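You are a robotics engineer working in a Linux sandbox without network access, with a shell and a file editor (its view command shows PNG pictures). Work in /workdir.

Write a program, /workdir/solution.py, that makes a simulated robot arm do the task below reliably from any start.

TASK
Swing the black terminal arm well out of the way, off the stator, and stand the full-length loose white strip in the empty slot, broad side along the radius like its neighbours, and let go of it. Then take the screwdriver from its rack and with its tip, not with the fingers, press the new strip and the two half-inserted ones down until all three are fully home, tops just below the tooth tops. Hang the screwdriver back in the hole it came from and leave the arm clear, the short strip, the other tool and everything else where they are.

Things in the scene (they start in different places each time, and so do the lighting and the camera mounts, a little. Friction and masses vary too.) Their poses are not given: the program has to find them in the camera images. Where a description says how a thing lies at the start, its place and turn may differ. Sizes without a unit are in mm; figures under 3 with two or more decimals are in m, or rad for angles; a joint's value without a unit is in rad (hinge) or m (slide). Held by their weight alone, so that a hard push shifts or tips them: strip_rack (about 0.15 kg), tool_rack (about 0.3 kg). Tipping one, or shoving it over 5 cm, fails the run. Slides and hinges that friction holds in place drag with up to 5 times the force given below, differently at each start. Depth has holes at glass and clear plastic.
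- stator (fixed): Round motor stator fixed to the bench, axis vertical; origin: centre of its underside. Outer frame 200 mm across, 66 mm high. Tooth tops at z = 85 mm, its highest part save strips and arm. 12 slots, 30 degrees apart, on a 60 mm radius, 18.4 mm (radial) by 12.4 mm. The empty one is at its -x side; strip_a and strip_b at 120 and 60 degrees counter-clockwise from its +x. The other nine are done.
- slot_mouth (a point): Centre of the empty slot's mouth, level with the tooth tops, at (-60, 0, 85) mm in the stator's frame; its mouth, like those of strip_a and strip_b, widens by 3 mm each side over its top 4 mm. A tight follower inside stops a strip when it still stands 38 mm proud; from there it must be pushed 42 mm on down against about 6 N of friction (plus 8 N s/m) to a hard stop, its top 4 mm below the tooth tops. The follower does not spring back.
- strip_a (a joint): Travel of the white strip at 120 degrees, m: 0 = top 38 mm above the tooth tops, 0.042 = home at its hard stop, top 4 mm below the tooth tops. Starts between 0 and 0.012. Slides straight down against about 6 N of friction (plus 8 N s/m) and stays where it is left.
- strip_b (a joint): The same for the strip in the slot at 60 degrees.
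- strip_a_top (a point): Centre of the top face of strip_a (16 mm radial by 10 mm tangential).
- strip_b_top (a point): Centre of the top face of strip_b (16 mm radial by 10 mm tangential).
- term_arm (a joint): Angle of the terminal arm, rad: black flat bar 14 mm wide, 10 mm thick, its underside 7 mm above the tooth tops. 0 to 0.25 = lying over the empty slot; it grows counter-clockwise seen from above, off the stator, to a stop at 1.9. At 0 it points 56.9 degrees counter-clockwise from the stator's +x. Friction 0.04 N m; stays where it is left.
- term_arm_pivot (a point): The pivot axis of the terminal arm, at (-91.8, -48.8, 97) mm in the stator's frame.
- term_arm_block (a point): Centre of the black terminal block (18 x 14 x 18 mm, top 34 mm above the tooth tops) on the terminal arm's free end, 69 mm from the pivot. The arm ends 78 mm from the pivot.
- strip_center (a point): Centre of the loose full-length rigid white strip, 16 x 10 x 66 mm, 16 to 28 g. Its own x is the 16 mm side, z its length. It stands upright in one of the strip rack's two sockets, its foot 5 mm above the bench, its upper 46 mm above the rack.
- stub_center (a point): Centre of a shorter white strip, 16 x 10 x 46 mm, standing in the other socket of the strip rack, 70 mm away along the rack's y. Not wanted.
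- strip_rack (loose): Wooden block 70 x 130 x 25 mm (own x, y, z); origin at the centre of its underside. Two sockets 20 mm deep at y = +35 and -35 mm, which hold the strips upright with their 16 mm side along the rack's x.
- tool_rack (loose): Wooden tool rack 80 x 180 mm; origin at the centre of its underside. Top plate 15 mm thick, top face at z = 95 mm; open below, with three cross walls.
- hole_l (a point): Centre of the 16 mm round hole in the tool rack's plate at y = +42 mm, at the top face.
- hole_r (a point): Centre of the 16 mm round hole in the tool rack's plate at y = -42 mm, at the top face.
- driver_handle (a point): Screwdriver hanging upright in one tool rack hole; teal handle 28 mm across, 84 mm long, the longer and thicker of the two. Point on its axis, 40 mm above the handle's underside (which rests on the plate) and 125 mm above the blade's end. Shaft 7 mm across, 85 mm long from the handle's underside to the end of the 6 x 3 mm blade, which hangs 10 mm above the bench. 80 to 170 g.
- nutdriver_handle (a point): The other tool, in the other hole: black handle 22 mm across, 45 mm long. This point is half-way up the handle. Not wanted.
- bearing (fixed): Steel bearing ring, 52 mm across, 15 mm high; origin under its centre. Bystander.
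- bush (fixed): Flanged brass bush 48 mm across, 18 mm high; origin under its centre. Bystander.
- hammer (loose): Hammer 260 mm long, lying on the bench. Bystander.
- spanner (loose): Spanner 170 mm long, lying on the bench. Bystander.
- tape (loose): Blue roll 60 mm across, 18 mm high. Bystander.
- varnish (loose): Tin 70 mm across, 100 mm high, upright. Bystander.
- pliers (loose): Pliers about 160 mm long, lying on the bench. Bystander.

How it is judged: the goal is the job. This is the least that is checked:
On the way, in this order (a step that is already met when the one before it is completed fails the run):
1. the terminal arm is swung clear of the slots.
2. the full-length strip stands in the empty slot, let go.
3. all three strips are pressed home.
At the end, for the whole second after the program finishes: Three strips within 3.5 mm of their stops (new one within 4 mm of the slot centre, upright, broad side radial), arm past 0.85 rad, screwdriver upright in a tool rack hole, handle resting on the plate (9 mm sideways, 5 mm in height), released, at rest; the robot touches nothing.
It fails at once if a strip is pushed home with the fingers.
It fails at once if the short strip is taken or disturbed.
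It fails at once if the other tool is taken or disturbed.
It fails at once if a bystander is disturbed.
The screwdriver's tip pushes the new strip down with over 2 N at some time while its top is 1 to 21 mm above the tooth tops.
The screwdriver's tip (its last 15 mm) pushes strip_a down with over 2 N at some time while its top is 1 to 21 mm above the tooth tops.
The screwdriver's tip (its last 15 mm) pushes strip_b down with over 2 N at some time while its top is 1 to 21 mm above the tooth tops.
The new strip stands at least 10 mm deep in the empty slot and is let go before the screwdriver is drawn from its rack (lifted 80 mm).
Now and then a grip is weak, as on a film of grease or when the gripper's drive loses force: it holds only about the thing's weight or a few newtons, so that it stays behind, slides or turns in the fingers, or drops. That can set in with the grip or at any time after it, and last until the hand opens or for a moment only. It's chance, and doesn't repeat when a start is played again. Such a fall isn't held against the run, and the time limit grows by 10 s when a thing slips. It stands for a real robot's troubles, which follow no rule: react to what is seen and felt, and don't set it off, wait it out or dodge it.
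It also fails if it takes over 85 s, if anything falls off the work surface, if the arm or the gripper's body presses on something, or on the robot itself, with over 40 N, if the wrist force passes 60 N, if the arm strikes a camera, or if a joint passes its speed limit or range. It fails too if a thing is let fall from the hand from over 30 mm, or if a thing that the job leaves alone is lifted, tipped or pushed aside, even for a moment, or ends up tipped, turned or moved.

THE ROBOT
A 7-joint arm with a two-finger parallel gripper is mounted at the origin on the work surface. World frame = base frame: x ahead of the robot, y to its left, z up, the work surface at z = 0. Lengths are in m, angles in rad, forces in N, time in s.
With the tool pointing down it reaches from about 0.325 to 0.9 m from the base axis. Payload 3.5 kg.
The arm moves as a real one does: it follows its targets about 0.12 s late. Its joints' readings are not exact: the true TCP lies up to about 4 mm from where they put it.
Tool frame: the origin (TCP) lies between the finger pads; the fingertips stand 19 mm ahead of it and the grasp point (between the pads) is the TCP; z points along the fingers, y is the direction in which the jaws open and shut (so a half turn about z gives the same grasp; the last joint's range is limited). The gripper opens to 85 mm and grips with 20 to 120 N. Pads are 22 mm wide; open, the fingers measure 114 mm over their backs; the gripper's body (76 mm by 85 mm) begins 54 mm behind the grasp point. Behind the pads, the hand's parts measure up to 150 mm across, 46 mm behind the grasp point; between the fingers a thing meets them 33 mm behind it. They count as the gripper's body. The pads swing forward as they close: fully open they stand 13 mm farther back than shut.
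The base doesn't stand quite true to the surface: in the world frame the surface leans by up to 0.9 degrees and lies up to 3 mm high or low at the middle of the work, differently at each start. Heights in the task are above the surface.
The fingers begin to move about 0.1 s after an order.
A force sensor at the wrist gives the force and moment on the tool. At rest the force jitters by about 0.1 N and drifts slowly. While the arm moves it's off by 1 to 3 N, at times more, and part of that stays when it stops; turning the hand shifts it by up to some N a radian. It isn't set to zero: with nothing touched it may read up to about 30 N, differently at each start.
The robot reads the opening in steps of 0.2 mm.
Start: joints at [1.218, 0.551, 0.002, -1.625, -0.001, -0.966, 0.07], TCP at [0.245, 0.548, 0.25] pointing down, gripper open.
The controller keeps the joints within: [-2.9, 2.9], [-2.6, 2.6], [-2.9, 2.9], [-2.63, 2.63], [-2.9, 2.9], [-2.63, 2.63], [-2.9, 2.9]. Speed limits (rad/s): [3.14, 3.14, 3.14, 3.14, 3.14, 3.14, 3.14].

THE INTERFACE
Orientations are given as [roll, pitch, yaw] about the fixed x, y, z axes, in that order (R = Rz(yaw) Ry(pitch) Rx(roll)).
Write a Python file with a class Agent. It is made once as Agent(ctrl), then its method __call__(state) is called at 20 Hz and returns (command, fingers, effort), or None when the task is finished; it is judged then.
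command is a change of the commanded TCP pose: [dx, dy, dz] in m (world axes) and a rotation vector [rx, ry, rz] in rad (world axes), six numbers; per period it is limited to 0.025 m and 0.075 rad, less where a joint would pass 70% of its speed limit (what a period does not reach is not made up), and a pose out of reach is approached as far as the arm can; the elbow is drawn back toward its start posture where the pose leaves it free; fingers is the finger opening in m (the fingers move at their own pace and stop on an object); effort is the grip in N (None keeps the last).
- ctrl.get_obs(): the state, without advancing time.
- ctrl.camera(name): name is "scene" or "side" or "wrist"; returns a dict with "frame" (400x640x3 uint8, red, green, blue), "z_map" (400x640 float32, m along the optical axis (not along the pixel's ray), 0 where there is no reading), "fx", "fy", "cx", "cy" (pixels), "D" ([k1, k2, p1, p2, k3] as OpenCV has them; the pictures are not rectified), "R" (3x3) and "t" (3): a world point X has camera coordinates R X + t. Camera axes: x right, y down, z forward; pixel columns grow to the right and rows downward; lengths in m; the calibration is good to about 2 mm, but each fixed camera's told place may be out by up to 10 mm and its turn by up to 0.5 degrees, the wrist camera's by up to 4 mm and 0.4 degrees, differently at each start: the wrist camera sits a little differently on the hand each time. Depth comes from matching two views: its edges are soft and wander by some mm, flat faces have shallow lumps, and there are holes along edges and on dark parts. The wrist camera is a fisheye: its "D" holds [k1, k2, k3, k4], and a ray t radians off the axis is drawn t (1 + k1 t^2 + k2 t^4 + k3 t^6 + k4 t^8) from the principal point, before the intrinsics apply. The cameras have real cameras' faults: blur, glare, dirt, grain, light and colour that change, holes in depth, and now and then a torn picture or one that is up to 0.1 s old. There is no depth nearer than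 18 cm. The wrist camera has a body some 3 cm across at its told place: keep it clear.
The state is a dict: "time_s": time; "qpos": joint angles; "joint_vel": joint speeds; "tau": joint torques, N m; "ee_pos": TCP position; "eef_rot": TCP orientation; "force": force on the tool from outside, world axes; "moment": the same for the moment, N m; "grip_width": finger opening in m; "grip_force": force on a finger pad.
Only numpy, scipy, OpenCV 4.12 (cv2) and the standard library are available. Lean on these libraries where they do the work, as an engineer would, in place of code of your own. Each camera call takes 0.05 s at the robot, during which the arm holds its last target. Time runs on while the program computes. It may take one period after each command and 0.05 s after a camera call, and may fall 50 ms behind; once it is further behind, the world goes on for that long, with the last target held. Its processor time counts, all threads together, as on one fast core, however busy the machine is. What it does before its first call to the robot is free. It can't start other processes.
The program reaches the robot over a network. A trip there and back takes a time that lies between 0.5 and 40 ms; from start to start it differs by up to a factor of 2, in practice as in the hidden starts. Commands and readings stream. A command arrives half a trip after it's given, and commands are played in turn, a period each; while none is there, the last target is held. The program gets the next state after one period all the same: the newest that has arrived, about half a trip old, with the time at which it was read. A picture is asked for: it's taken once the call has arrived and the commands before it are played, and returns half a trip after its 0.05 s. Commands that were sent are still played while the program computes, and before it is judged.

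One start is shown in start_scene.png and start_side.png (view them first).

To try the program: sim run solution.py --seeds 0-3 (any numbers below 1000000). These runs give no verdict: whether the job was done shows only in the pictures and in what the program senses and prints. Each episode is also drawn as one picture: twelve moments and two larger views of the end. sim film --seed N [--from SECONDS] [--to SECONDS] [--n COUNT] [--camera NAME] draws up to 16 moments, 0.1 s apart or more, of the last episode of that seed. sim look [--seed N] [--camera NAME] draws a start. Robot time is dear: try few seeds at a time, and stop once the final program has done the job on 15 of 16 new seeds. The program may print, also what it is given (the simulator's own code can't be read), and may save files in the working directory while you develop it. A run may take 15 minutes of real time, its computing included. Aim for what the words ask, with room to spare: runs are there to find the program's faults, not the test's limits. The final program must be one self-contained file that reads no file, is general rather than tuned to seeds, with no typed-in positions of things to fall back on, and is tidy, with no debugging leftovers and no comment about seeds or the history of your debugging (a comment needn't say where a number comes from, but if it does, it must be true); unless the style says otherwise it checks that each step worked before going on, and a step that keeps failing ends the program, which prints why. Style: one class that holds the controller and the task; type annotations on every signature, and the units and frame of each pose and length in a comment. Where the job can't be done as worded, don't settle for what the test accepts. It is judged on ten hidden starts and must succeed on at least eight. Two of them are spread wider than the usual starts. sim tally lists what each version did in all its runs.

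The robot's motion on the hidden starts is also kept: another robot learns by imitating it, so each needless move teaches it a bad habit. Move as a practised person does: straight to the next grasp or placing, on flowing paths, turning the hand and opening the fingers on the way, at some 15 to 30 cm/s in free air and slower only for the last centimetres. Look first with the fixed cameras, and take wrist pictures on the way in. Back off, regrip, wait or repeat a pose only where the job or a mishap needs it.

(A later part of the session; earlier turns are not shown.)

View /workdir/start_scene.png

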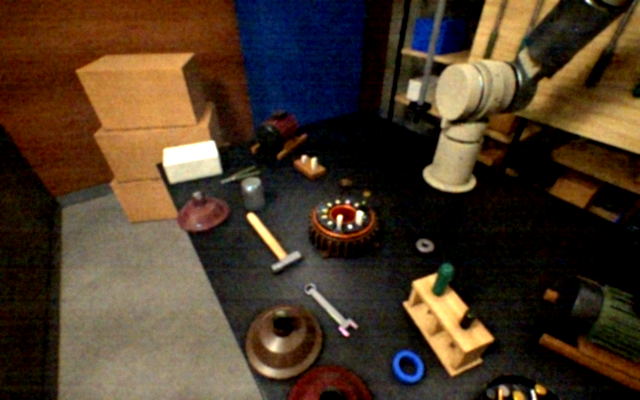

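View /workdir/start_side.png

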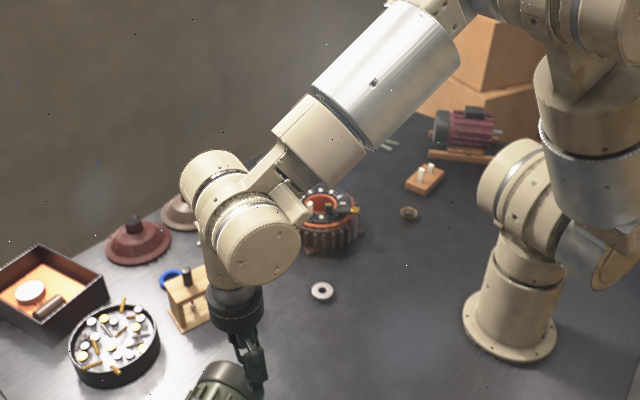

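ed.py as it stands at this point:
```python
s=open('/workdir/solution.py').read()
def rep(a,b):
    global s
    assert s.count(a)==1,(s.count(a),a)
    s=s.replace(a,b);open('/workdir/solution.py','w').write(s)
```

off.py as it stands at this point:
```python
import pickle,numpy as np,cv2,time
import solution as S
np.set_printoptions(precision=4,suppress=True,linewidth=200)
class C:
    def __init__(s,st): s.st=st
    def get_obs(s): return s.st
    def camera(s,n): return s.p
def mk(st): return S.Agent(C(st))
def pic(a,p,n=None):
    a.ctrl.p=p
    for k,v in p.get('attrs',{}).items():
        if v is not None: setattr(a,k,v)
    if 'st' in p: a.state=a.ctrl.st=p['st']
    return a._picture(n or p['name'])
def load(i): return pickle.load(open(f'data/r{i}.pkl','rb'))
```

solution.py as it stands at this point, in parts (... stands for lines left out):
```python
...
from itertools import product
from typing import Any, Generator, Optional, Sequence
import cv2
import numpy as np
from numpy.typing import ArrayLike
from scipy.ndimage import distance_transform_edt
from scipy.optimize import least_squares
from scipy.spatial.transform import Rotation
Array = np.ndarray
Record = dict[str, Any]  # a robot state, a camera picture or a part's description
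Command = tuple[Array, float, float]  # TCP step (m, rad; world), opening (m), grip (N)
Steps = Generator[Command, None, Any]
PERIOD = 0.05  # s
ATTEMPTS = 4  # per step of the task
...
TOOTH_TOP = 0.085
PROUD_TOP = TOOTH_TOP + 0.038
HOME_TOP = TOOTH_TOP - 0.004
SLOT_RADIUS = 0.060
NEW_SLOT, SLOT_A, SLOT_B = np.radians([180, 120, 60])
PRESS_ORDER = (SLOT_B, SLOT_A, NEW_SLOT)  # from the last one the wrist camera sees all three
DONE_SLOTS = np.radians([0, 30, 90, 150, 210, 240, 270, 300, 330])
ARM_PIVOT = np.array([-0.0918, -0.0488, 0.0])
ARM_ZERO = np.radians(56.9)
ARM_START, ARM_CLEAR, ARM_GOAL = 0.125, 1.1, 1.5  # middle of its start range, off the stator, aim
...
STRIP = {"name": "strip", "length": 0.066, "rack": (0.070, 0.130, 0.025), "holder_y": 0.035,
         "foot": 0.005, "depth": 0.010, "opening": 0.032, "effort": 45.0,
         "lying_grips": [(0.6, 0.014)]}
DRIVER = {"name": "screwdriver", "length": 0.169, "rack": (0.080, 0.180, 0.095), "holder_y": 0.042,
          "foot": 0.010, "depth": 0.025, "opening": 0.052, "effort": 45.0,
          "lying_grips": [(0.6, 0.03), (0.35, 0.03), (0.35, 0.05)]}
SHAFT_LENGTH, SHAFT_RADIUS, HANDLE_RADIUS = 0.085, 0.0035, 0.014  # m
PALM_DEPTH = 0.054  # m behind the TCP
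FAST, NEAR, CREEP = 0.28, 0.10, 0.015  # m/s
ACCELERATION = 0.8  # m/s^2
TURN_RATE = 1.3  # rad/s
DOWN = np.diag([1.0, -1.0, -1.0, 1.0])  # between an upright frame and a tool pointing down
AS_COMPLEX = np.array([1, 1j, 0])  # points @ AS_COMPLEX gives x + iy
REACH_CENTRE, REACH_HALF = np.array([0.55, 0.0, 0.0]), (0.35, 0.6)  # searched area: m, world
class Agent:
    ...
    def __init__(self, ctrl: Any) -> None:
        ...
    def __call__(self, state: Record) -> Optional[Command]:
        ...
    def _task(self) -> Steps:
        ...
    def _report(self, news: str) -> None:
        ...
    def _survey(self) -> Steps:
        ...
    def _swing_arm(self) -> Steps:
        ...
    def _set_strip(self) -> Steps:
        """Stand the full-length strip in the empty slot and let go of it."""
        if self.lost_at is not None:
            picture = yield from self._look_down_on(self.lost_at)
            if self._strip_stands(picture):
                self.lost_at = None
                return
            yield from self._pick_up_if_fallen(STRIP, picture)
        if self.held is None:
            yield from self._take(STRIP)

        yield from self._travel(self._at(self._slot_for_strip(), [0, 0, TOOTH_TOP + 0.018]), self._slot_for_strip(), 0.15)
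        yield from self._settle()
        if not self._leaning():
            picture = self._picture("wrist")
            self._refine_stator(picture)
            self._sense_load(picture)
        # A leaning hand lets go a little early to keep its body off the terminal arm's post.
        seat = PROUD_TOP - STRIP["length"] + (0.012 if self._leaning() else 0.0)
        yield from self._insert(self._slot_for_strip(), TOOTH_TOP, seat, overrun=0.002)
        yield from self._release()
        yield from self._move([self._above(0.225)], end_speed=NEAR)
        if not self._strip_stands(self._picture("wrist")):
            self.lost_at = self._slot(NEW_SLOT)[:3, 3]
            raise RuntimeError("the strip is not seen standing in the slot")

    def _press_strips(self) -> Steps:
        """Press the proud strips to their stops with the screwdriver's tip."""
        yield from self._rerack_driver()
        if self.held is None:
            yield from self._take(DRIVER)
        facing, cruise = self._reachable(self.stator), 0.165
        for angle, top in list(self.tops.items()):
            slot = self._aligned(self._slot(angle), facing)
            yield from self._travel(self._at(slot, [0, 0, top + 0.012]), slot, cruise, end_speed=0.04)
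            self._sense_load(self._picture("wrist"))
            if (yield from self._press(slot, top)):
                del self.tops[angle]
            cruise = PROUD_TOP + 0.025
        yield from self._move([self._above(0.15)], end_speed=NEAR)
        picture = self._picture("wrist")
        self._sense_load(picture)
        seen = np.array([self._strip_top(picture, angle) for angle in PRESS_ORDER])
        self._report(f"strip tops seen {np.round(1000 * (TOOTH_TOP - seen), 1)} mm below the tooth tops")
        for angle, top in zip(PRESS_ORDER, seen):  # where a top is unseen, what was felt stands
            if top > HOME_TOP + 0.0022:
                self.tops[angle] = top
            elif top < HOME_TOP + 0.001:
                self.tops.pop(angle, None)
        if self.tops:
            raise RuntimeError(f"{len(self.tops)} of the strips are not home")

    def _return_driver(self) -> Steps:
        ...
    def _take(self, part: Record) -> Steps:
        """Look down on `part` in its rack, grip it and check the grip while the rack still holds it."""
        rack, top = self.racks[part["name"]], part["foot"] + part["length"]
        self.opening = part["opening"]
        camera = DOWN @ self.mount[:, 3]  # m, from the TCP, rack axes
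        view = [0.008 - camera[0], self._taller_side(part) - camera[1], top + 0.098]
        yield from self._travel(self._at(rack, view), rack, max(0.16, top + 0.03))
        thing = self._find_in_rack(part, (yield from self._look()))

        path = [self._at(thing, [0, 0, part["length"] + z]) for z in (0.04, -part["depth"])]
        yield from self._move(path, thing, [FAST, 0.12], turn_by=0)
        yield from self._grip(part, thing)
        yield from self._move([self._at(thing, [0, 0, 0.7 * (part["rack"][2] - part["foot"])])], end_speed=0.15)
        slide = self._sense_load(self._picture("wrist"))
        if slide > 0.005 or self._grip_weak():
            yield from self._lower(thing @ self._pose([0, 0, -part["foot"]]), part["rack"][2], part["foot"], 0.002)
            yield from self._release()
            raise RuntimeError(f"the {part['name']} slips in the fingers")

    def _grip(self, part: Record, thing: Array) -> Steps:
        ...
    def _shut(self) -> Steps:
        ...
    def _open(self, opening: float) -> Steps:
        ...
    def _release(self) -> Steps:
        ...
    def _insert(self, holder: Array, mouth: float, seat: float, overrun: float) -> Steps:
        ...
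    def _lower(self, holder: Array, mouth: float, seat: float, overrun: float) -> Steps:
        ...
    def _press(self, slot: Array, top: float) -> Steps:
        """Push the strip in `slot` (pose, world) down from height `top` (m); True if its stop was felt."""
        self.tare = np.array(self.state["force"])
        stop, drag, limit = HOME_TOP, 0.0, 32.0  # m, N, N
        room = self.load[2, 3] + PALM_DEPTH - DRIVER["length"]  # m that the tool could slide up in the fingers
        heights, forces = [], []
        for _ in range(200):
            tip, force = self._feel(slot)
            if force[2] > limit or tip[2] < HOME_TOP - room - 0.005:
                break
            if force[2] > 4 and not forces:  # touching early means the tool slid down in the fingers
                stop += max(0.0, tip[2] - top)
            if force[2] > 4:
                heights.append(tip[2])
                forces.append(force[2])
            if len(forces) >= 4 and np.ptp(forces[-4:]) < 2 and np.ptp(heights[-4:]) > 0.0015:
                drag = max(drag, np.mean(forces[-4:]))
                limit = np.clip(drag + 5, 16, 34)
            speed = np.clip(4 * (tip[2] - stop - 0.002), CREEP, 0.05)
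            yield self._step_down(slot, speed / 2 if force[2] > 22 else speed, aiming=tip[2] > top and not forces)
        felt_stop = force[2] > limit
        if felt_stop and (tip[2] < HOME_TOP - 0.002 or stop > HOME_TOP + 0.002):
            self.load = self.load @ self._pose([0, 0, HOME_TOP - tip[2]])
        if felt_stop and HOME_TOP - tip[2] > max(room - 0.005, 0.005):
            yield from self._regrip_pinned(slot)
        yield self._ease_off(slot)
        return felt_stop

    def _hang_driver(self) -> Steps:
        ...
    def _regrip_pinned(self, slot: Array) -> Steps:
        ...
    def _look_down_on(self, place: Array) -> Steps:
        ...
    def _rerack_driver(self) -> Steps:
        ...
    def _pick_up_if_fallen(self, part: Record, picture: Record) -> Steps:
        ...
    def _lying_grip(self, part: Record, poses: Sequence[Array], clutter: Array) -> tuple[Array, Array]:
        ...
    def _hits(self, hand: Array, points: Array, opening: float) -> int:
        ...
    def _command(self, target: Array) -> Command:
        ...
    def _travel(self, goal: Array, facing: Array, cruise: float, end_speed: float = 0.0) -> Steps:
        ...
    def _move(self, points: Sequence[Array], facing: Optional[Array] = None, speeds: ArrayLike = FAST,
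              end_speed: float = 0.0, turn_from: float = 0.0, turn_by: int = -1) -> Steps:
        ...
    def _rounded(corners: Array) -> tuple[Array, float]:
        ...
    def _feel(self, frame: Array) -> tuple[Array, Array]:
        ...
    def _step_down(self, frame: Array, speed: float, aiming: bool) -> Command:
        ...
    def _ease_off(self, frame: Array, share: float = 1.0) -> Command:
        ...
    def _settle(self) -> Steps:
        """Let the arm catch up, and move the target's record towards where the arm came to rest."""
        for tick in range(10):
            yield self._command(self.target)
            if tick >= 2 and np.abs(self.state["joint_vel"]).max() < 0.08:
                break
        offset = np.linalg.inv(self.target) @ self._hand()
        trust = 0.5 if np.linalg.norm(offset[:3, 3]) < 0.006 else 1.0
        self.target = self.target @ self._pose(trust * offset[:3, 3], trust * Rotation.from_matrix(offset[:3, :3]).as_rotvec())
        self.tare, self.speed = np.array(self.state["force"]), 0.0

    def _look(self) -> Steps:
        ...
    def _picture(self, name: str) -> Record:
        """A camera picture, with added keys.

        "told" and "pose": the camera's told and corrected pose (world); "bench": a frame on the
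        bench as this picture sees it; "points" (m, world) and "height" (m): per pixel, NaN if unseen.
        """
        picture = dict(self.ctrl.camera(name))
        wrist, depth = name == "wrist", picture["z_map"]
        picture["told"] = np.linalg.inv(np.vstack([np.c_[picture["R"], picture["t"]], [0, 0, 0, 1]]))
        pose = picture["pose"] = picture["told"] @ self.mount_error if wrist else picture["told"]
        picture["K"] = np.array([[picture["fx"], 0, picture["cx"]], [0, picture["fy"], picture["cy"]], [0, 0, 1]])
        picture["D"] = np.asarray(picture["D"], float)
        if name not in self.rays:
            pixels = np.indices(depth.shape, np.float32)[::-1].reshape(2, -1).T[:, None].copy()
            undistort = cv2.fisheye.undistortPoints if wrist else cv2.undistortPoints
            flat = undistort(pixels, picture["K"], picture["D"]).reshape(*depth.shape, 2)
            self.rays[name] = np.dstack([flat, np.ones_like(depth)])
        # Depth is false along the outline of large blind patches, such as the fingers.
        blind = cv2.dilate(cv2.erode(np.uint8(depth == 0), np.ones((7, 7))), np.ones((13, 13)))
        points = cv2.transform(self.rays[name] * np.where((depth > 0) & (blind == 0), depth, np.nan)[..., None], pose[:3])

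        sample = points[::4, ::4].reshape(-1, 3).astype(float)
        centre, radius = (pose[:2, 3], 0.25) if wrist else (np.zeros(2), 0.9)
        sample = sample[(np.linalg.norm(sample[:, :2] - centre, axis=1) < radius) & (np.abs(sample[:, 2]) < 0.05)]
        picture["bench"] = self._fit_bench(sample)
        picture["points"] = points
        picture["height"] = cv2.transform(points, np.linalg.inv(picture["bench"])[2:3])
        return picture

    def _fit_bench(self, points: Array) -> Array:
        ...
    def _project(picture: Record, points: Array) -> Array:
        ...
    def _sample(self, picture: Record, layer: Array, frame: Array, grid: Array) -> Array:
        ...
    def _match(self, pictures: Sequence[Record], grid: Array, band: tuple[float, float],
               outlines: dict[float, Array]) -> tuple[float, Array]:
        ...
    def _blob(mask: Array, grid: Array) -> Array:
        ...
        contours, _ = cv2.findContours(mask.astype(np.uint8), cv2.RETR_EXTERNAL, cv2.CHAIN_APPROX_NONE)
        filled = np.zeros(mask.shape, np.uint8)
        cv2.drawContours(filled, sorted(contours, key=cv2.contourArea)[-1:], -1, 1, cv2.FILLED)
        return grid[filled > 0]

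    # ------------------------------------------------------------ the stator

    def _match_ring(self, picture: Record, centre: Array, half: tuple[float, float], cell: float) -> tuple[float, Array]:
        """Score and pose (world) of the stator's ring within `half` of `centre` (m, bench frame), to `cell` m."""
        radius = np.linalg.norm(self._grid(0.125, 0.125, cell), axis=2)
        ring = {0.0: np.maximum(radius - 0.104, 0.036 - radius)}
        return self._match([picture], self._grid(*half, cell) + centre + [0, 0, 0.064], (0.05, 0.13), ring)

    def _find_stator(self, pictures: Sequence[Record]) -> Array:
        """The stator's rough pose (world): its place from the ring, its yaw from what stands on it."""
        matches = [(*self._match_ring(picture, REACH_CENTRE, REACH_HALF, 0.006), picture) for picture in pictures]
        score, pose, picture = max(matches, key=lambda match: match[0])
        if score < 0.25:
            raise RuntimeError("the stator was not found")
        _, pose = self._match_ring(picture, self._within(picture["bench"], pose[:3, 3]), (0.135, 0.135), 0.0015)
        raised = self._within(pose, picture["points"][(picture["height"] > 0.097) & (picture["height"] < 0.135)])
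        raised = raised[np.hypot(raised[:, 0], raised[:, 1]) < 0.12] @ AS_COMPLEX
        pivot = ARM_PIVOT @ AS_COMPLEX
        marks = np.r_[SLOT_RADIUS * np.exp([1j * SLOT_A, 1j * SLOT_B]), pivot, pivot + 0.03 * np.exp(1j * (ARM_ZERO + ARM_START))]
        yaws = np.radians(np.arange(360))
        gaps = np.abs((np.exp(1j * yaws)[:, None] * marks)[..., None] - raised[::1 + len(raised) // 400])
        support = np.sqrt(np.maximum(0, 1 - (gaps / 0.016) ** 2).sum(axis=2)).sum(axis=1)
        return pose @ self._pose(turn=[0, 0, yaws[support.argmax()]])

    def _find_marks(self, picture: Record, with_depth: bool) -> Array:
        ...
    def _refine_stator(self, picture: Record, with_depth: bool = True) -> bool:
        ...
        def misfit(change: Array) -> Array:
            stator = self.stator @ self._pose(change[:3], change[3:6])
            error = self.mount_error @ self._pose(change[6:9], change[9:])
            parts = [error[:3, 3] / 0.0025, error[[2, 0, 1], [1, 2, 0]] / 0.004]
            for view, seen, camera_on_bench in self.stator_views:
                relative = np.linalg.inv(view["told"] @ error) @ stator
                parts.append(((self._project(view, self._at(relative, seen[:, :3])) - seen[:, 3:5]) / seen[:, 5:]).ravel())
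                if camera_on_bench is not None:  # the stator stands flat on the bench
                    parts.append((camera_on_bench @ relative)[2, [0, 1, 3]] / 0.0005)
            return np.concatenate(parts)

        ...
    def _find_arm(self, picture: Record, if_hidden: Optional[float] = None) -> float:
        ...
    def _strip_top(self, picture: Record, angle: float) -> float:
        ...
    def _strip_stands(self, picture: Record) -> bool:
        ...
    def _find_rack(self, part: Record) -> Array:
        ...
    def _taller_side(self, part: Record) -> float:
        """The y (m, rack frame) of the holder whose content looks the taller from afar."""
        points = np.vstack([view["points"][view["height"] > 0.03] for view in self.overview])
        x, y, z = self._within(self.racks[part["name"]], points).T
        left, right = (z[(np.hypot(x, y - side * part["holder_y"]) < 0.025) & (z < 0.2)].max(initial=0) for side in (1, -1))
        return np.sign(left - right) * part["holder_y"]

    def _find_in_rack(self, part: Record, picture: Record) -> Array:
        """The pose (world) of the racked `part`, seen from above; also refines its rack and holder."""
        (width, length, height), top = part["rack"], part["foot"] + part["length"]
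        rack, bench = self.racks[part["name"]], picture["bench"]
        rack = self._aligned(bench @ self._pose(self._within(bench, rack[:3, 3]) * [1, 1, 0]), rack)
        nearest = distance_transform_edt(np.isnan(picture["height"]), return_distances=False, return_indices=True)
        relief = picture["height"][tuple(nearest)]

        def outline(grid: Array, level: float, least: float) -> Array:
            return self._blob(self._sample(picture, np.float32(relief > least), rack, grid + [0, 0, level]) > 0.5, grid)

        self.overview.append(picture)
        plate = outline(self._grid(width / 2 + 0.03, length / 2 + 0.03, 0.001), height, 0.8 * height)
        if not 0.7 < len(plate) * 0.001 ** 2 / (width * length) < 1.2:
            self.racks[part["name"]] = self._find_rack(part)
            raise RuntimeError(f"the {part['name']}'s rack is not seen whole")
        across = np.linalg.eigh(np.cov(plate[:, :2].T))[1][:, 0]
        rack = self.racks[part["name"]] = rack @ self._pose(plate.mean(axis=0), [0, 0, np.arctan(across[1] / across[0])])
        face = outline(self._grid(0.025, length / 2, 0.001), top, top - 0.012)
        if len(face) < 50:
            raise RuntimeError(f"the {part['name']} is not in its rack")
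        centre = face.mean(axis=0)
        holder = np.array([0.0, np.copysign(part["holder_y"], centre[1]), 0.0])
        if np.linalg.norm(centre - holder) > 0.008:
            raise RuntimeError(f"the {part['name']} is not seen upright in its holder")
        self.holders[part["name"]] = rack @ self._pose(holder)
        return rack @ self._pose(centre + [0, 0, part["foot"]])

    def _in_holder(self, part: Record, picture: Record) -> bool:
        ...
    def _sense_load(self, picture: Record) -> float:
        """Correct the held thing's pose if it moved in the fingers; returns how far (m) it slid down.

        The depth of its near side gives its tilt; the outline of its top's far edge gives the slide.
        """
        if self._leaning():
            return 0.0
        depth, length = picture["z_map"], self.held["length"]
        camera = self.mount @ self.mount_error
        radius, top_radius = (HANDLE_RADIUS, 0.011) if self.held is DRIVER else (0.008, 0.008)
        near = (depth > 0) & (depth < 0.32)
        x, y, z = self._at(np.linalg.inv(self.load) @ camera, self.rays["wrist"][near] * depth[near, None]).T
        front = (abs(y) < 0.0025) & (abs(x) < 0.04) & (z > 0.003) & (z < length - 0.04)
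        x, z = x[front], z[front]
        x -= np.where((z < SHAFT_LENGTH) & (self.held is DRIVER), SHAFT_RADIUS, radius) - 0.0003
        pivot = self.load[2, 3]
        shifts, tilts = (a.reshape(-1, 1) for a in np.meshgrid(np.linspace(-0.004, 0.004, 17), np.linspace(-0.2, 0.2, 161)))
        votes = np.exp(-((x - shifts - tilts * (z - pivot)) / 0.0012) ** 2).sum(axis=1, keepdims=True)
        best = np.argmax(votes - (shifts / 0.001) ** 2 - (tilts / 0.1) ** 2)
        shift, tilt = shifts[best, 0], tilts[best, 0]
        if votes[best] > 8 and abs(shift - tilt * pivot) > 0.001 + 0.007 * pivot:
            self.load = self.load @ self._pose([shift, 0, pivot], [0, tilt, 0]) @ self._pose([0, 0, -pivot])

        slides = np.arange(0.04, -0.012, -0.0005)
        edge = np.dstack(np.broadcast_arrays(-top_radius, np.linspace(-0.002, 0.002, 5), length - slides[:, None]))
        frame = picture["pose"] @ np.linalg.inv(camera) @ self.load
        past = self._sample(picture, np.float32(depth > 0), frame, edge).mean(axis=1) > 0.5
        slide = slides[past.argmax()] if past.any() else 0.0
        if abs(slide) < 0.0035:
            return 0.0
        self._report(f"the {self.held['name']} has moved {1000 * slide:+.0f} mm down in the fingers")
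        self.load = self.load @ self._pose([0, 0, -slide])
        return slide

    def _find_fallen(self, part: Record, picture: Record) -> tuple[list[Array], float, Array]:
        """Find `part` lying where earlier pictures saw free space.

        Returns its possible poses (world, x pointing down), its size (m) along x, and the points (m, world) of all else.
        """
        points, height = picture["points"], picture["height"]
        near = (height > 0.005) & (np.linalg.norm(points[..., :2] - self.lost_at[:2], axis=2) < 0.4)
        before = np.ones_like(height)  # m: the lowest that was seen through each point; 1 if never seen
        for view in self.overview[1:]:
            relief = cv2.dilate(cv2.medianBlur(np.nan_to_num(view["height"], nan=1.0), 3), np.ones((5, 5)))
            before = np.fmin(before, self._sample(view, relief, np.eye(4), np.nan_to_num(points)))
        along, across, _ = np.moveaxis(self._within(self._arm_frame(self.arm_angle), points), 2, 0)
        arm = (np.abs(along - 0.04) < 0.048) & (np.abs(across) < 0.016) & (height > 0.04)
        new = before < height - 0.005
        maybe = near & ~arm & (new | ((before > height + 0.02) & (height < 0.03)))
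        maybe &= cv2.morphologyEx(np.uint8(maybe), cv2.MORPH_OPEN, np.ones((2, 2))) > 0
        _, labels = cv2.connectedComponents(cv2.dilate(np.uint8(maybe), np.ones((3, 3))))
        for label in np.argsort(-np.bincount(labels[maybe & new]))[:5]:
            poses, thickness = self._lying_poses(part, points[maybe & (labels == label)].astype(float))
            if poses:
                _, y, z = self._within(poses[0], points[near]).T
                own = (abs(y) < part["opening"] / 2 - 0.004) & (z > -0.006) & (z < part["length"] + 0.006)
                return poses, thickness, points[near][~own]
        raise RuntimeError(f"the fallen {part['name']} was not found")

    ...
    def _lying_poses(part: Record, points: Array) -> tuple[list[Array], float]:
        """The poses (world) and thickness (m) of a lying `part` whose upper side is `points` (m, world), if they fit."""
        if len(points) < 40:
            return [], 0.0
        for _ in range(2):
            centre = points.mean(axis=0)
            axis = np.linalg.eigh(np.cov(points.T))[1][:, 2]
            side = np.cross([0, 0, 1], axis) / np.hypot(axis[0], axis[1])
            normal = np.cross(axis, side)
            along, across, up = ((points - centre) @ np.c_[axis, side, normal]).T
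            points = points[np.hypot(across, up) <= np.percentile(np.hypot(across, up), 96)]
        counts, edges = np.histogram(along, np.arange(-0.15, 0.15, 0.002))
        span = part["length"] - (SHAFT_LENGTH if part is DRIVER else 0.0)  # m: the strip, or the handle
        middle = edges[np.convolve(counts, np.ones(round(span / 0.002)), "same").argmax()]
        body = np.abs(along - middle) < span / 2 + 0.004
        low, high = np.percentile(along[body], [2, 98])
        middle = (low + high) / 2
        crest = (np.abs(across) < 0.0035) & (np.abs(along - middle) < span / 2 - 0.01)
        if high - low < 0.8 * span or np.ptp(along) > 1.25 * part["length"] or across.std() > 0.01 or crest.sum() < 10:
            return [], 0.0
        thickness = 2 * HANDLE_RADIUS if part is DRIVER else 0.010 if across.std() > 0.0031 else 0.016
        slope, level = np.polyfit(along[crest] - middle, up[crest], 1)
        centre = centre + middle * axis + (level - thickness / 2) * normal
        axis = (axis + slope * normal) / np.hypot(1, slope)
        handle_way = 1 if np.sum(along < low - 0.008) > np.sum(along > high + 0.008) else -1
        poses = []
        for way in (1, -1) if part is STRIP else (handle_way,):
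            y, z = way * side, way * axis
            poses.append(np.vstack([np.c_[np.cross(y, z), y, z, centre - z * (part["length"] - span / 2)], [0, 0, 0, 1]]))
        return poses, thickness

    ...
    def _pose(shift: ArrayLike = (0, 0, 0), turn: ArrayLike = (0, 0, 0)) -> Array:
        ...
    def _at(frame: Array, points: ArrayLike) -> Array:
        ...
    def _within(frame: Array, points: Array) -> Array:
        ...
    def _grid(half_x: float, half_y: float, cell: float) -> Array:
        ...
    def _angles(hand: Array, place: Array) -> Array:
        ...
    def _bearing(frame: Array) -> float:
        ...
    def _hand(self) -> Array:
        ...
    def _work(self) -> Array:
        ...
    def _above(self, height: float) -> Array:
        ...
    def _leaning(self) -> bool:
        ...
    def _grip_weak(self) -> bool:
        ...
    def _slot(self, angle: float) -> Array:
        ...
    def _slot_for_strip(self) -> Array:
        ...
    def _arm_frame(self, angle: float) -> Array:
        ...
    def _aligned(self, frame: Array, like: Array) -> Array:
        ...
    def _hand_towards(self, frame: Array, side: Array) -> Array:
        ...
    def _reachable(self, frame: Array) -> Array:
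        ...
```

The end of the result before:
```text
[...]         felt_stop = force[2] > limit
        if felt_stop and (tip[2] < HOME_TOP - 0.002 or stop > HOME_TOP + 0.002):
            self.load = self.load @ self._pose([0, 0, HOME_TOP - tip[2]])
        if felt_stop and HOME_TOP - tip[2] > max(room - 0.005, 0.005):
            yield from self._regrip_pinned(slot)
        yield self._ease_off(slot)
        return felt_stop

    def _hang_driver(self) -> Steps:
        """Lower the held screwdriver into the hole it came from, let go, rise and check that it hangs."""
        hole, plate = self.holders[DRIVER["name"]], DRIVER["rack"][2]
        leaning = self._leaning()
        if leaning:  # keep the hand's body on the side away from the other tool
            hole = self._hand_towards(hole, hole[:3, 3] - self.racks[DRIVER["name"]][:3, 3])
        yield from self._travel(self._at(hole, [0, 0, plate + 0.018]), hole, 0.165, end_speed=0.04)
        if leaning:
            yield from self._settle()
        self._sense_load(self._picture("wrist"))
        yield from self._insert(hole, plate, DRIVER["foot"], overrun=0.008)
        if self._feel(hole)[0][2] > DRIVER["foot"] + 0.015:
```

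```bash
cd /workdir; python3 - <<'E'
from ed import rep
rep("""        yield from self._travel(self._at(self._slot_for_strip(), [0, 0, TOOTH_TOP + 0.018]), self._slot_for_strip(), 0.15)""","""        slot = self._slot_for_strip()
        yield from self._travel(self._at(slot, [0, 0, TOOTH_TOP + 0.018]), slot, 0.15)""")
rep("""        self.target = self.target @ self._pose(trust * offset[:3, 3], trust * Rotation.from_matrix(offset[:3, :3]).as_rotvec())""","""        turn = Rotation.from_matrix(offset[:3, :3]).as_rotvec()
        self.target = self.target @ self._pose(trust * offset[:3, 3], trust * turn)""")
rep("""        points = cv2.transform(self.rays[name] * np.where((depth > 0) & (blind == 0), depth, np.nan)[..., None], pose[:3])""","""        trusted = np.where((depth > 0) & (blind == 0), depth, np.nan)
        points = cv2.transform(self.rays[name] * trusted[..., None], pose[:3])""")
rep("half: tuple[float, float], cell: float)","half: tuple[float, float],\n                    cell: float)")
rep("""        marks = np.r_[SLOT_RADIUS * np.exp([1j * SLOT_A, 1j * SLOT_B]), pivot, pivot + 0.03 * np.exp(1j * (ARM_ZERO + ARM_START))]""","""        on_arm = pivot + 0.03 * np.exp(1j * (ARM_ZERO + ARM_START))
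        marks = np.r_[SLOT_RADIUS * np.exp([1j * SLOT_A, 1j * SLOT_B]), pivot, on_arm]  # m, stator frame""")
rep("""                parts.append(((self._project(view, self._at(relative, seen[:, :3])) - seen""","""                pixels = self._project(view, self._at(relative, seen[:, :3]))
                parts.append(((pixels - seen""")
rep(".max(initial=0) for side",".max(initial=0)\n                       for side")
rep("""        rack = self.racks[part["name"]] = rack @ self._pose(plate.mean(axis=0), [0, 0, np.arctan(across[1] / across[0])])""","""        yaw = np.arctan(across[1] / across[0])
        rack = self.racks[part["name"]] = rack @ self._pose(plate.mean(axis=0), [0, 0, yaw])""")
rep("""        pivot = self.load[2, 3]
        shifts, tilts = (a.reshape(-1, 1) for a in np.meshgrid(np.linspace(-0.004, 0.004, 17), np.linspace(-0.2, 0.2, 161)))""","""        pivot = self.load[2, 3]  # m from the thing's lower end to the pads
        shifts, tilts = np.mgrid[-0.004:0.004:17j, -0.2:0.2:161j].reshape(2, -1, 1)  # m, rad""")
rep("its size (m) along x, and the points (m, world) of all else.","its size (m) along x,\n        and the points (m, world) of all else.")
rep('''"""The poses (world) and thickness (m) of a lying `part` whose upper side is `points` (m, world), if they fit."""''','''"""Poses (world) and thickness (m) of a lying `part` whose upper side is `points` (m, world), if any fit."""''')
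rep("""            poses.append(np.vstack([np.c_[np.cross(y, z), y, z, centre - z * (part["length"] - span / 2)], [0, 0, 0, 1]]))""","""            origin = centre - z * (part["length"] - span / 2)
            poses.append(np.vstack([np.c_[np.cross(y, z), y, z, origin], [0, 0, 0, 1]]))""")
rep("top + 0.098]","top + 0.098]  # m, rack frame")
rep("self._reachable(self.stator), 0.165\n","self._reachable(self.stator), 0.165  # pose (world); height (m) of the tip\n")
rep("""            self.load = self.load @ self._pose([0, 0, HOME_TOP - tip[2]])""","""            self.load = self.load @ self._pose([0, 0, HOME_TOP - tip[2]])  # the stop tells where the tip is""")
E
awk 'length>120' solution.py; python3 -c "import solution"; md5sum solution.py; sim run solution.py --seeds 100-107 | sed 's/(forces smoothed.*limit)//'
```

```text
abf2a14493e3450f2d2d81a74e9c2df6  solution.py
seed 100: ran (33.69 s, 0.08 s of it while the program computed)
  peaks : {'wrist_N': 20.88, 'joint_speed': 0.44}
  printed:
    27.1 s: strip tops seen [4.4 4.3 4.3] mm below the tooth tops
    32.4 s: done: terminal arm at 1.38 rad, three strips home, screwdriver in its hole
seed 101: ran (33.62 s, 0.08 s of it while the program computed)
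  peaks : {'wrist_N': 21.45, 'joint_speed': 0.33}
  printed:
    26.9 s: strip tops seen [4.6 4.6 3.8] mm below the tooth tops
    32.3 s: done: terminal arm at 1.40 rad, three strips home, screwdriver in its hole
seed 102: ran (33.9 s, 0.08 s of it while the program computed)
  peaks : {'wrist_N': 22.37, 'joint_speed': 0.45}
  printed:
    27.6 s: strip tops seen [4.5 4.7 4.7] mm below the tooth tops
    32.6 s: done: terminal arm at 1.38 rad, three strips home, screwdriver in its hole
seed 103: ran (33.64 s, 0.08 s of it while the program computed)
  peaks : {'wrist_N': 25.73, 'joint_speed': 0.32}
  printed:
    27.4 s: strip tops seen [4.2 4.2 3.6] mm below the tooth tops
    32.3 s: done: terminal arm at 1.39 rad, three strips home, screwdriver in its hole
seed 104: ran (31.93 s, 0.07 s of it while the program computed)
  peaks : {'wrist_N': 24.91, 'joint_speed': 0.48}
  printed:
    25.8 s: strip tops seen [4.  3.9 4.1] mm below the tooth tops
    30.6 s: done: terminal arm at 1.38 rad, three strips home, screwdriver in its hole
seed 105: ran (34.5 s, 0.07 s of it while the program computed)
  peaks : {'wrist_N': 19.9, 'joint_speed': 0.33}
  printed:
    27.9 s: strip tops seen [4.4 3.9 3.8] mm below the tooth tops
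    33.2 s: done: terminal arm at 1.40 rad, three strips home, screwdriver in its hole
seed 106: ran (33.13 s, 0.07 s of it while the program computed)
  peaks : {'wrist_N': 24.68, 'joint_speed': 0.49}
  printed:
    27.1 s: strip tops seen [4.4 3.9 3.9] mm below the tooth tops
    31.8 s: done: terminal arm at 1.35 rad, three strips home, screwdriver in its hole
seed 107: ran (34.93 s, 0.07 s of it while the program computed)
  peaks : {'wrist_N': 20.72, 'joint_speed': 0.34}
  printed:
    27.8 s: strip tops seen [3.9 3.9 4.8] mm below the tooth tops
    33.6 s: done: terminal arm at 1.37 rad, three strips home, screwdriver in its hole
seed 100 drawn, picture: /workdir/pics/film_58_100.png
seed 101 drawn, picture: /workdir/pics/film_58_101.png
seed 102 drawn, picture: /workdir/pics/film_58_102.png
seed 103 drawn, picture: /workdir/pics/film_58_103.png
seed 104 drawn, picture: /workdir/pics/film_58_104.png
seed 105 drawn, picture: /workdir/pics/film_58_105.png
seed 106 drawn, picture: /workdir/pics/film_58_106.png
seed 107 drawn, picture: /workdir/pics/film_58_107.png
8 run
```

```bash
cd /workdir; sim run solution.py --seeds 108-115 | sed 's/(forces smoothed.*limit)//' | grep -v drawn; python3 - <<'E'
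import cv2,glob,numpy as np
for n,r in (('s',range(100,108)),('d',range(108,116))):
    o=[]
    for s in r:
        im=cv2.imread(glob.glob(f'pics/film_*_{s}.png')[0])
        z=lambda x:cv2.resize(x,(330,330),interpolation=cv2.INTER_CUBIC)
        t=np.hstack([z(im[45:225,80:260]),z(im[495:675,980:1160]),z(im[780:1110,690:1020])]);cv2.putText(t,str(s),(5,20),0,.7,(0,255,255),2);o.append(t)
    cv2.imwrite(f'pics/{n}.png',np.vstack([np.hstack(o[i:i+2]) for i in range(0,8,2)]))
E
```

View /workdir/pics/s.png

View /workdir/pics/d.png

```text
seed 108: ran (35.02 s, 0.08 s of it while the program computed)
  peaks : {'wrist_N': 24.49, 'joint_speed': 0.33}
  printed:
    28.5 s: strip tops seen [4.3 4.  4.2] mm below the tooth tops
    33.7 s: done: terminal arm at 1.36 rad, three strips home, screwdriver in its hole
seed 109: ran (33.62 s, 0.07 s of it while the program computed)
  peaks : {'wrist_N': 21.01, 'joint_speed': 0.35}
  printed:
    26.9 s: strip tops seen [4.6 4.6 4.4] mm below the tooth tops
    32.3 s: done: terminal arm at 1.36 rad, three strips home, screwdriver in its hole
seed 110: ran (32.82 s, 0.08 s of it while the program computed)
  peaks : {'wrist_N': 22.37, 'joint_speed': 0.31}
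  printed:
    26.7 s: strip tops seen [3.8 4.4 4. ] mm below the tooth tops
    31.5 s: done: terminal arm at 1.39 rad, three strips home, screwdriver in its hole
seed 111: ran (31.94 s, 0.07 s of it while the program computed)
  peaks : {'wrist_N': 23.06, 'joint_speed': 0.39}
  printed:
    25.4 s: strip tops seen [4.8 5.1 5.1] mm below the tooth tops
    30.6 s: done: terminal arm at 1.40 rad, three strips home, screwdriver in its hole
seed 112: ran (35.11 s, 0.08 s of it while the program computed)
  peaks : {'wrist_N': 25.63, 'joint_speed': 0.38}
  printed:
    28.8 s: strip tops seen [4.1 4.6 4.3] mm below the tooth tops
    33.8 s: done: terminal arm at 1.40 rad, three strips home, screwdriver in its hole
seed 113: ran (33.63 s, 0.07 s of it while the program computed)
  peaks : {'wrist_N': 24.5, 'joint_speed': 0.34}
  printed:
    27.3 s: strip tops seen [4.5 4.8 4.2] mm below the tooth tops
    32.3 s: done: terminal arm at 1.35 rad, three strips home, screwdriver in its hole
seed 114: ran (33.71 s, 0.07 s of it while the program computed)
  peaks : {'wrist_N': 22.97, 'joint_speed': 0.34}
  printed:
    27.1 s: strip tops seen [4.2 3.8 3.6] mm below the tooth tops
    32.4 s: done: terminal arm at 1.36 rad, three strips home, screwdriver in its hole
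seed 115: ran (34.01 s, 0.07 s of it while the program computed)
  peaks : {'wrist_N': 23.13, 'joint_speed': 0.31}
  printed:
    27.5 s: strip tops seen [4.7 4.5 4.9] mm below the tooth tops
    32.7 s: done: terminal arm at 1.37 rad, three strips home, screwdriver in its hole
8 run
```

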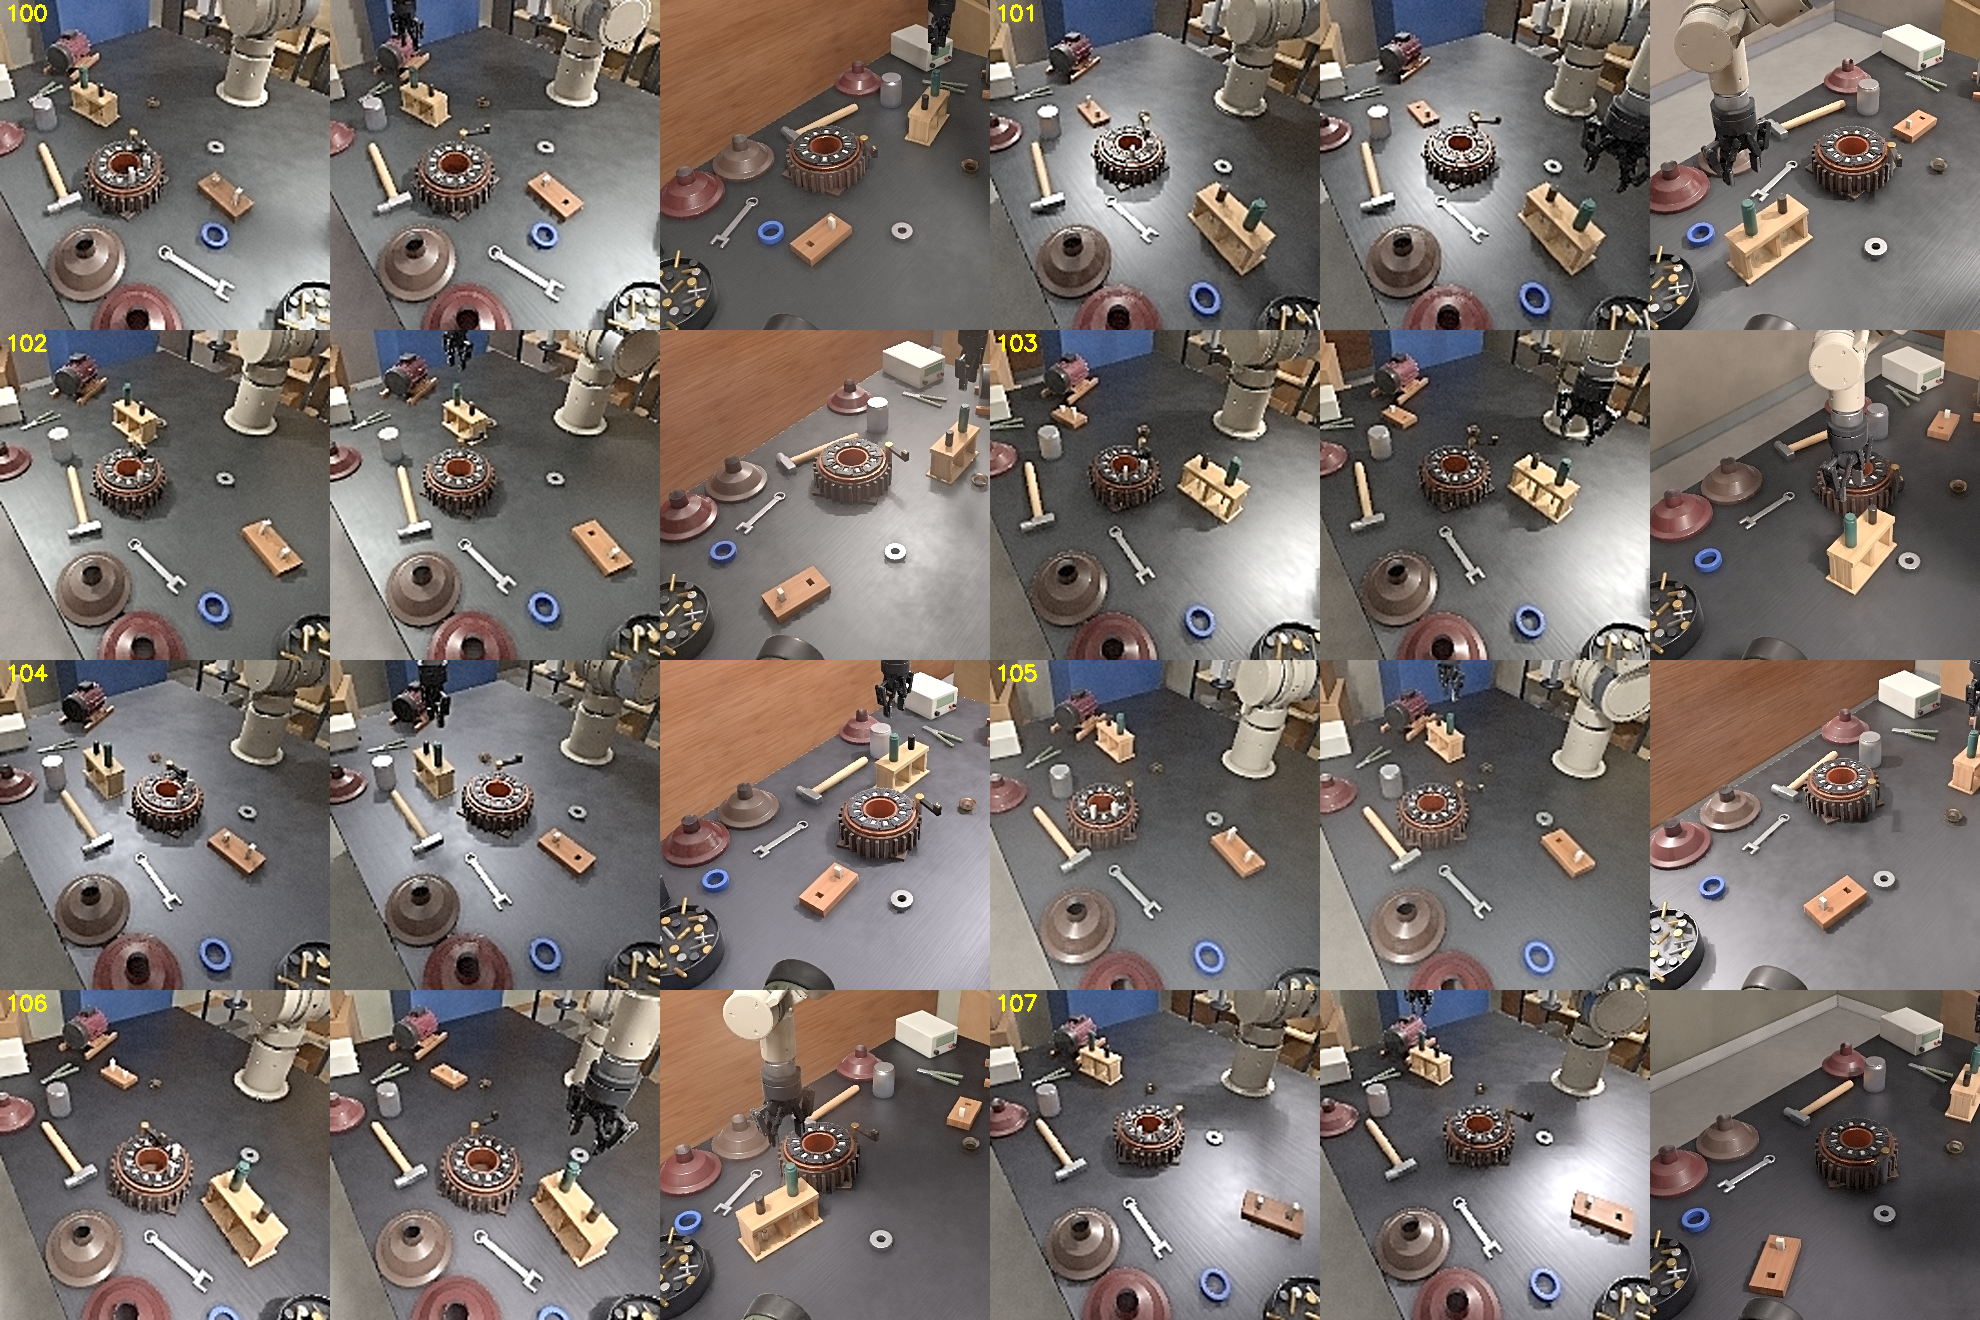

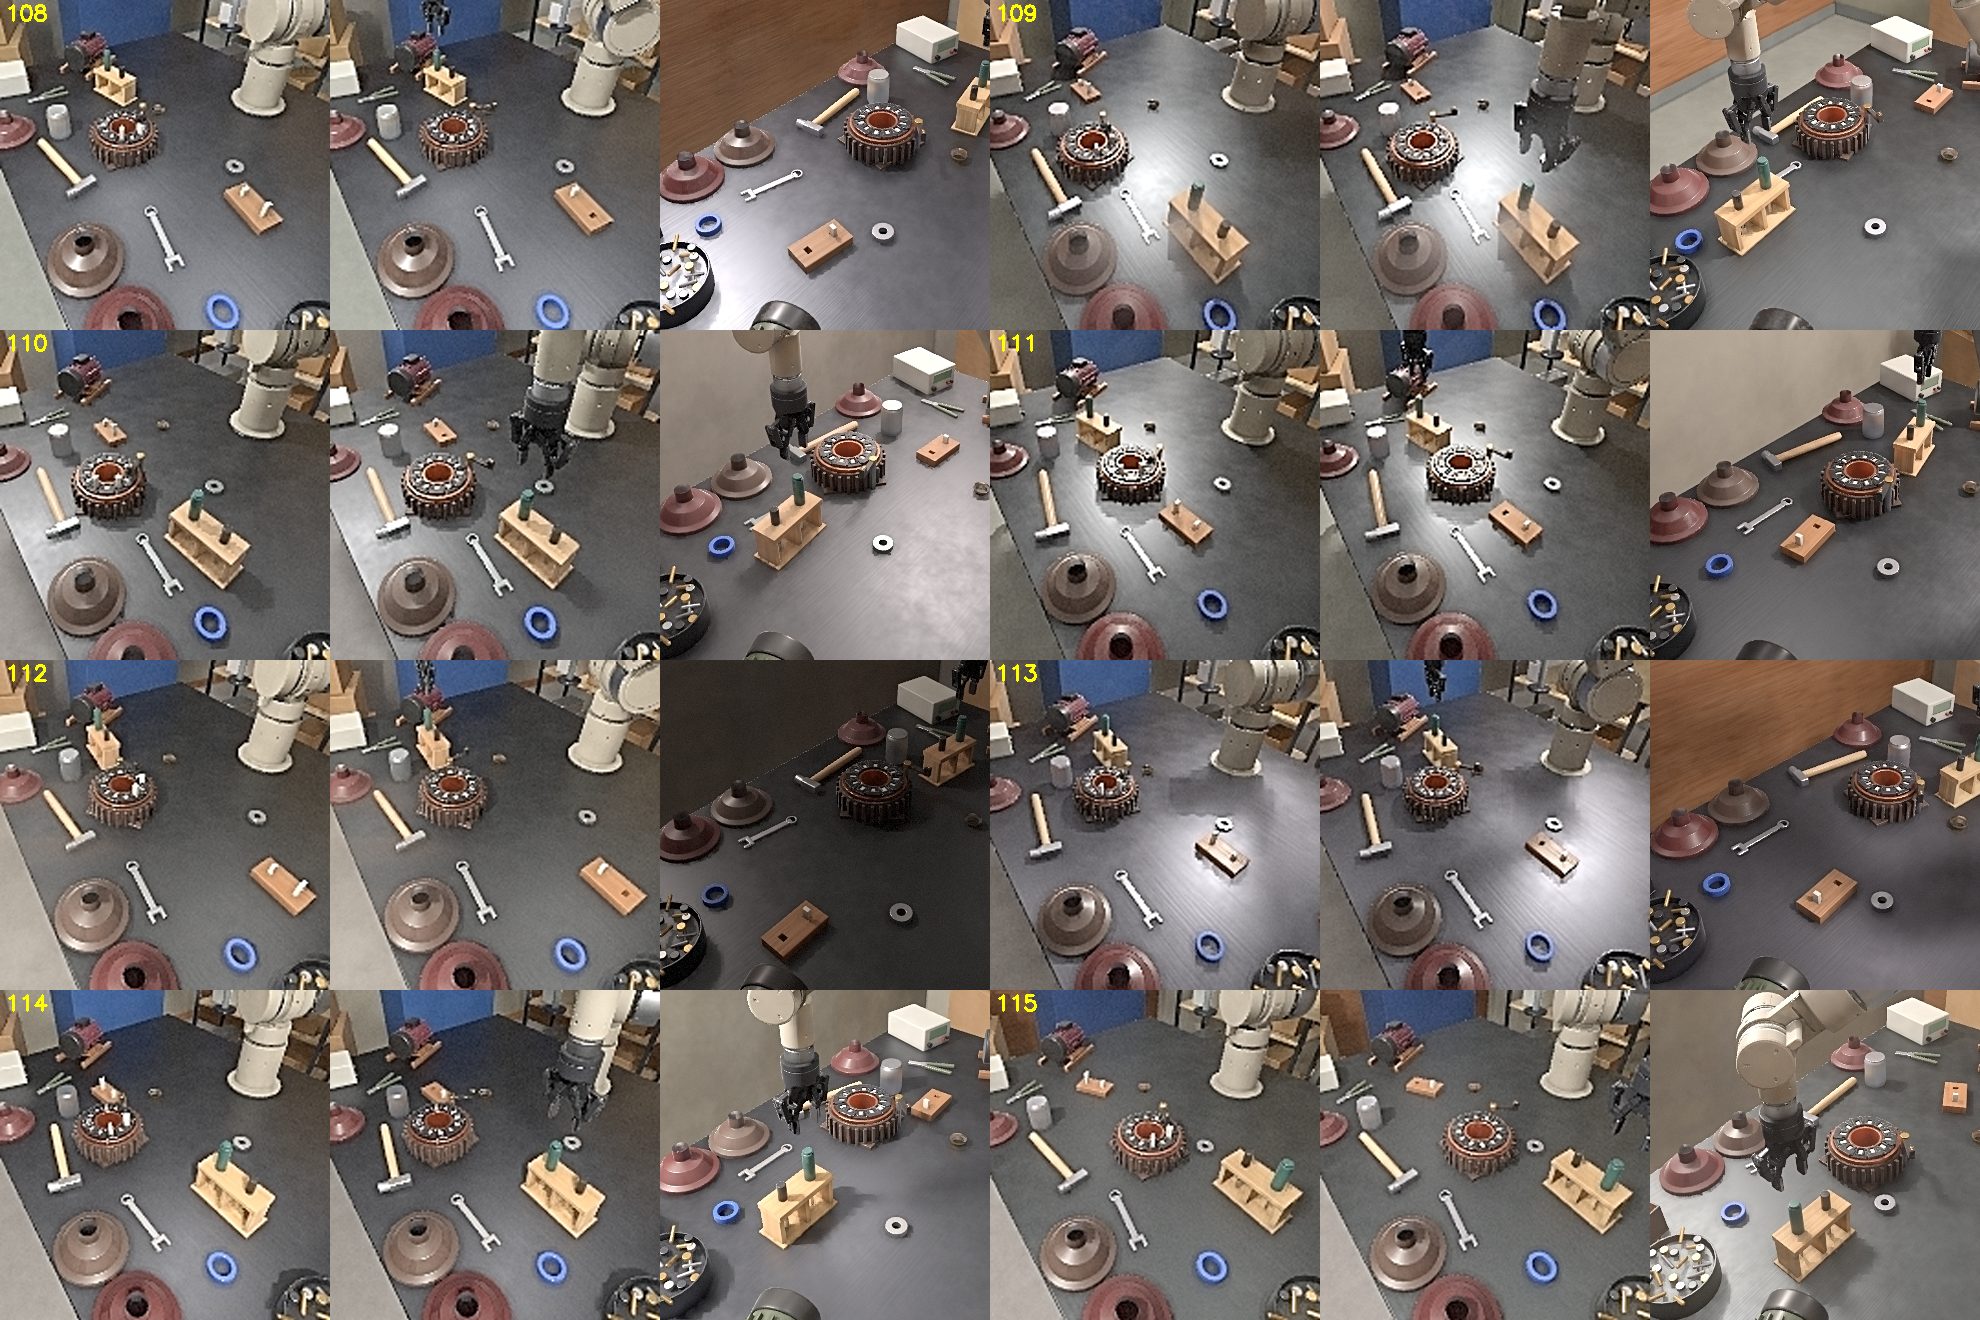

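```bash
cd /workdir; sim tally | cut -c1-200; md5sum solution.py; grep -n -i -e debug -e seed -e 'open(' solution.py; grep -c "is not in the fingers" all.log; grep -e "Stopped" -e NameError -e "stopped at" all.log | cut -c1-90; rm -rf data __pycache__
```

```text
versions 1-10: 38 runs
version 11, dev.py: 1 runs, on seeds 10; peak wrist force 22 N, highest fall 156 mm, largest shift of a thing to be left alone 11 mm
version 12, dev.py: 2 runs, on seeds 0,2; peak wrist force 6 N, highest fall 132 mm, largest shift of a thing to be left alone 2 mm
version 13, dev.py: 1 runs, on seeds 15; peak wrist force 23 N, highest fall 0 mm, largest shift of a thing to be left alone 1 mm
version 14, dev.py: 1 runs, on seeds 3; peak wrist force 20 N, highest fall 0 mm, largest shift of a thing to be left alone 3 mm
version 15, dev.py: 1 runs, on seeds 14; peak wrist force 21 N, highest fall 0 mm, largest shift of a thing to be left alone 1 mm
version 16, dev.py: 1 runs, on seeds 8; peak wrist force 5 N, highest fall 111 mm, largest shift of a thing to be left alone 0 mm
version 17, dev.py: 1 runs, on seeds 4; peak wrist force 4 N, highest fall 100 mm, largest shift of a thing to be left alone 0 mm
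version 18, dev.py: 1 runs, on seeds 2; peak wrist force 6 N, highest fall 110 mm, largest shift of a thing to be left alone 9 mm
version 19, dev.py: 1 runs, on seeds 8; peak wrist force 23 N, highest fall 111 mm, largest shift of a thing to be left alone 0 mm
version 20, dev.py: 1 runs, on seeds 11; peak wrist force 21 N, highest fall 112 mm, largest shift of a thing to be left alone 0 mm
version 21, dev.py: 1 runs, on seeds 1; peak wrist force 21 N, highest fall 135 mm, largest shift of a thing to be left alone 0 mm
version 22, solution.py as it stands: 16 runs, on seeds 100-115; peak wrist force 26 N, highest fall 0 mm, largest shift of a thing to be left alone 2 mm
abf2a14493e3450f2d2d81a74e9c2df6  solution.py
256:    def _open(self, opening: float) -> Steps:
268:        yield from self._open(part["opening"])
361:        yield from self._open(2 * HANDLE_RADIUS + 0.012)
16
    Stopped: 'set strip' failed 4 times.
    Stopped: 'set strip' failed 4 times.
    Stopped: 'press strips' failed 4 times.
    Stopped: 'press strips' failed 4 times.
seed 14: stopped at 22.97 s: the arm or the gripper's body pressed on something with over 
    Stopped: 'set strip' failed 4 times.
    Stopped: 'set strip' failed 4 times.
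    Stopped: 'press strips' failed 4 times.
    Stopped: 'press strips' failed 4 times.
    NameError: name 'product' is not defined
    Stopped: 'set strip' failed 4 times.
    NameError: name 'product' is not defined
```

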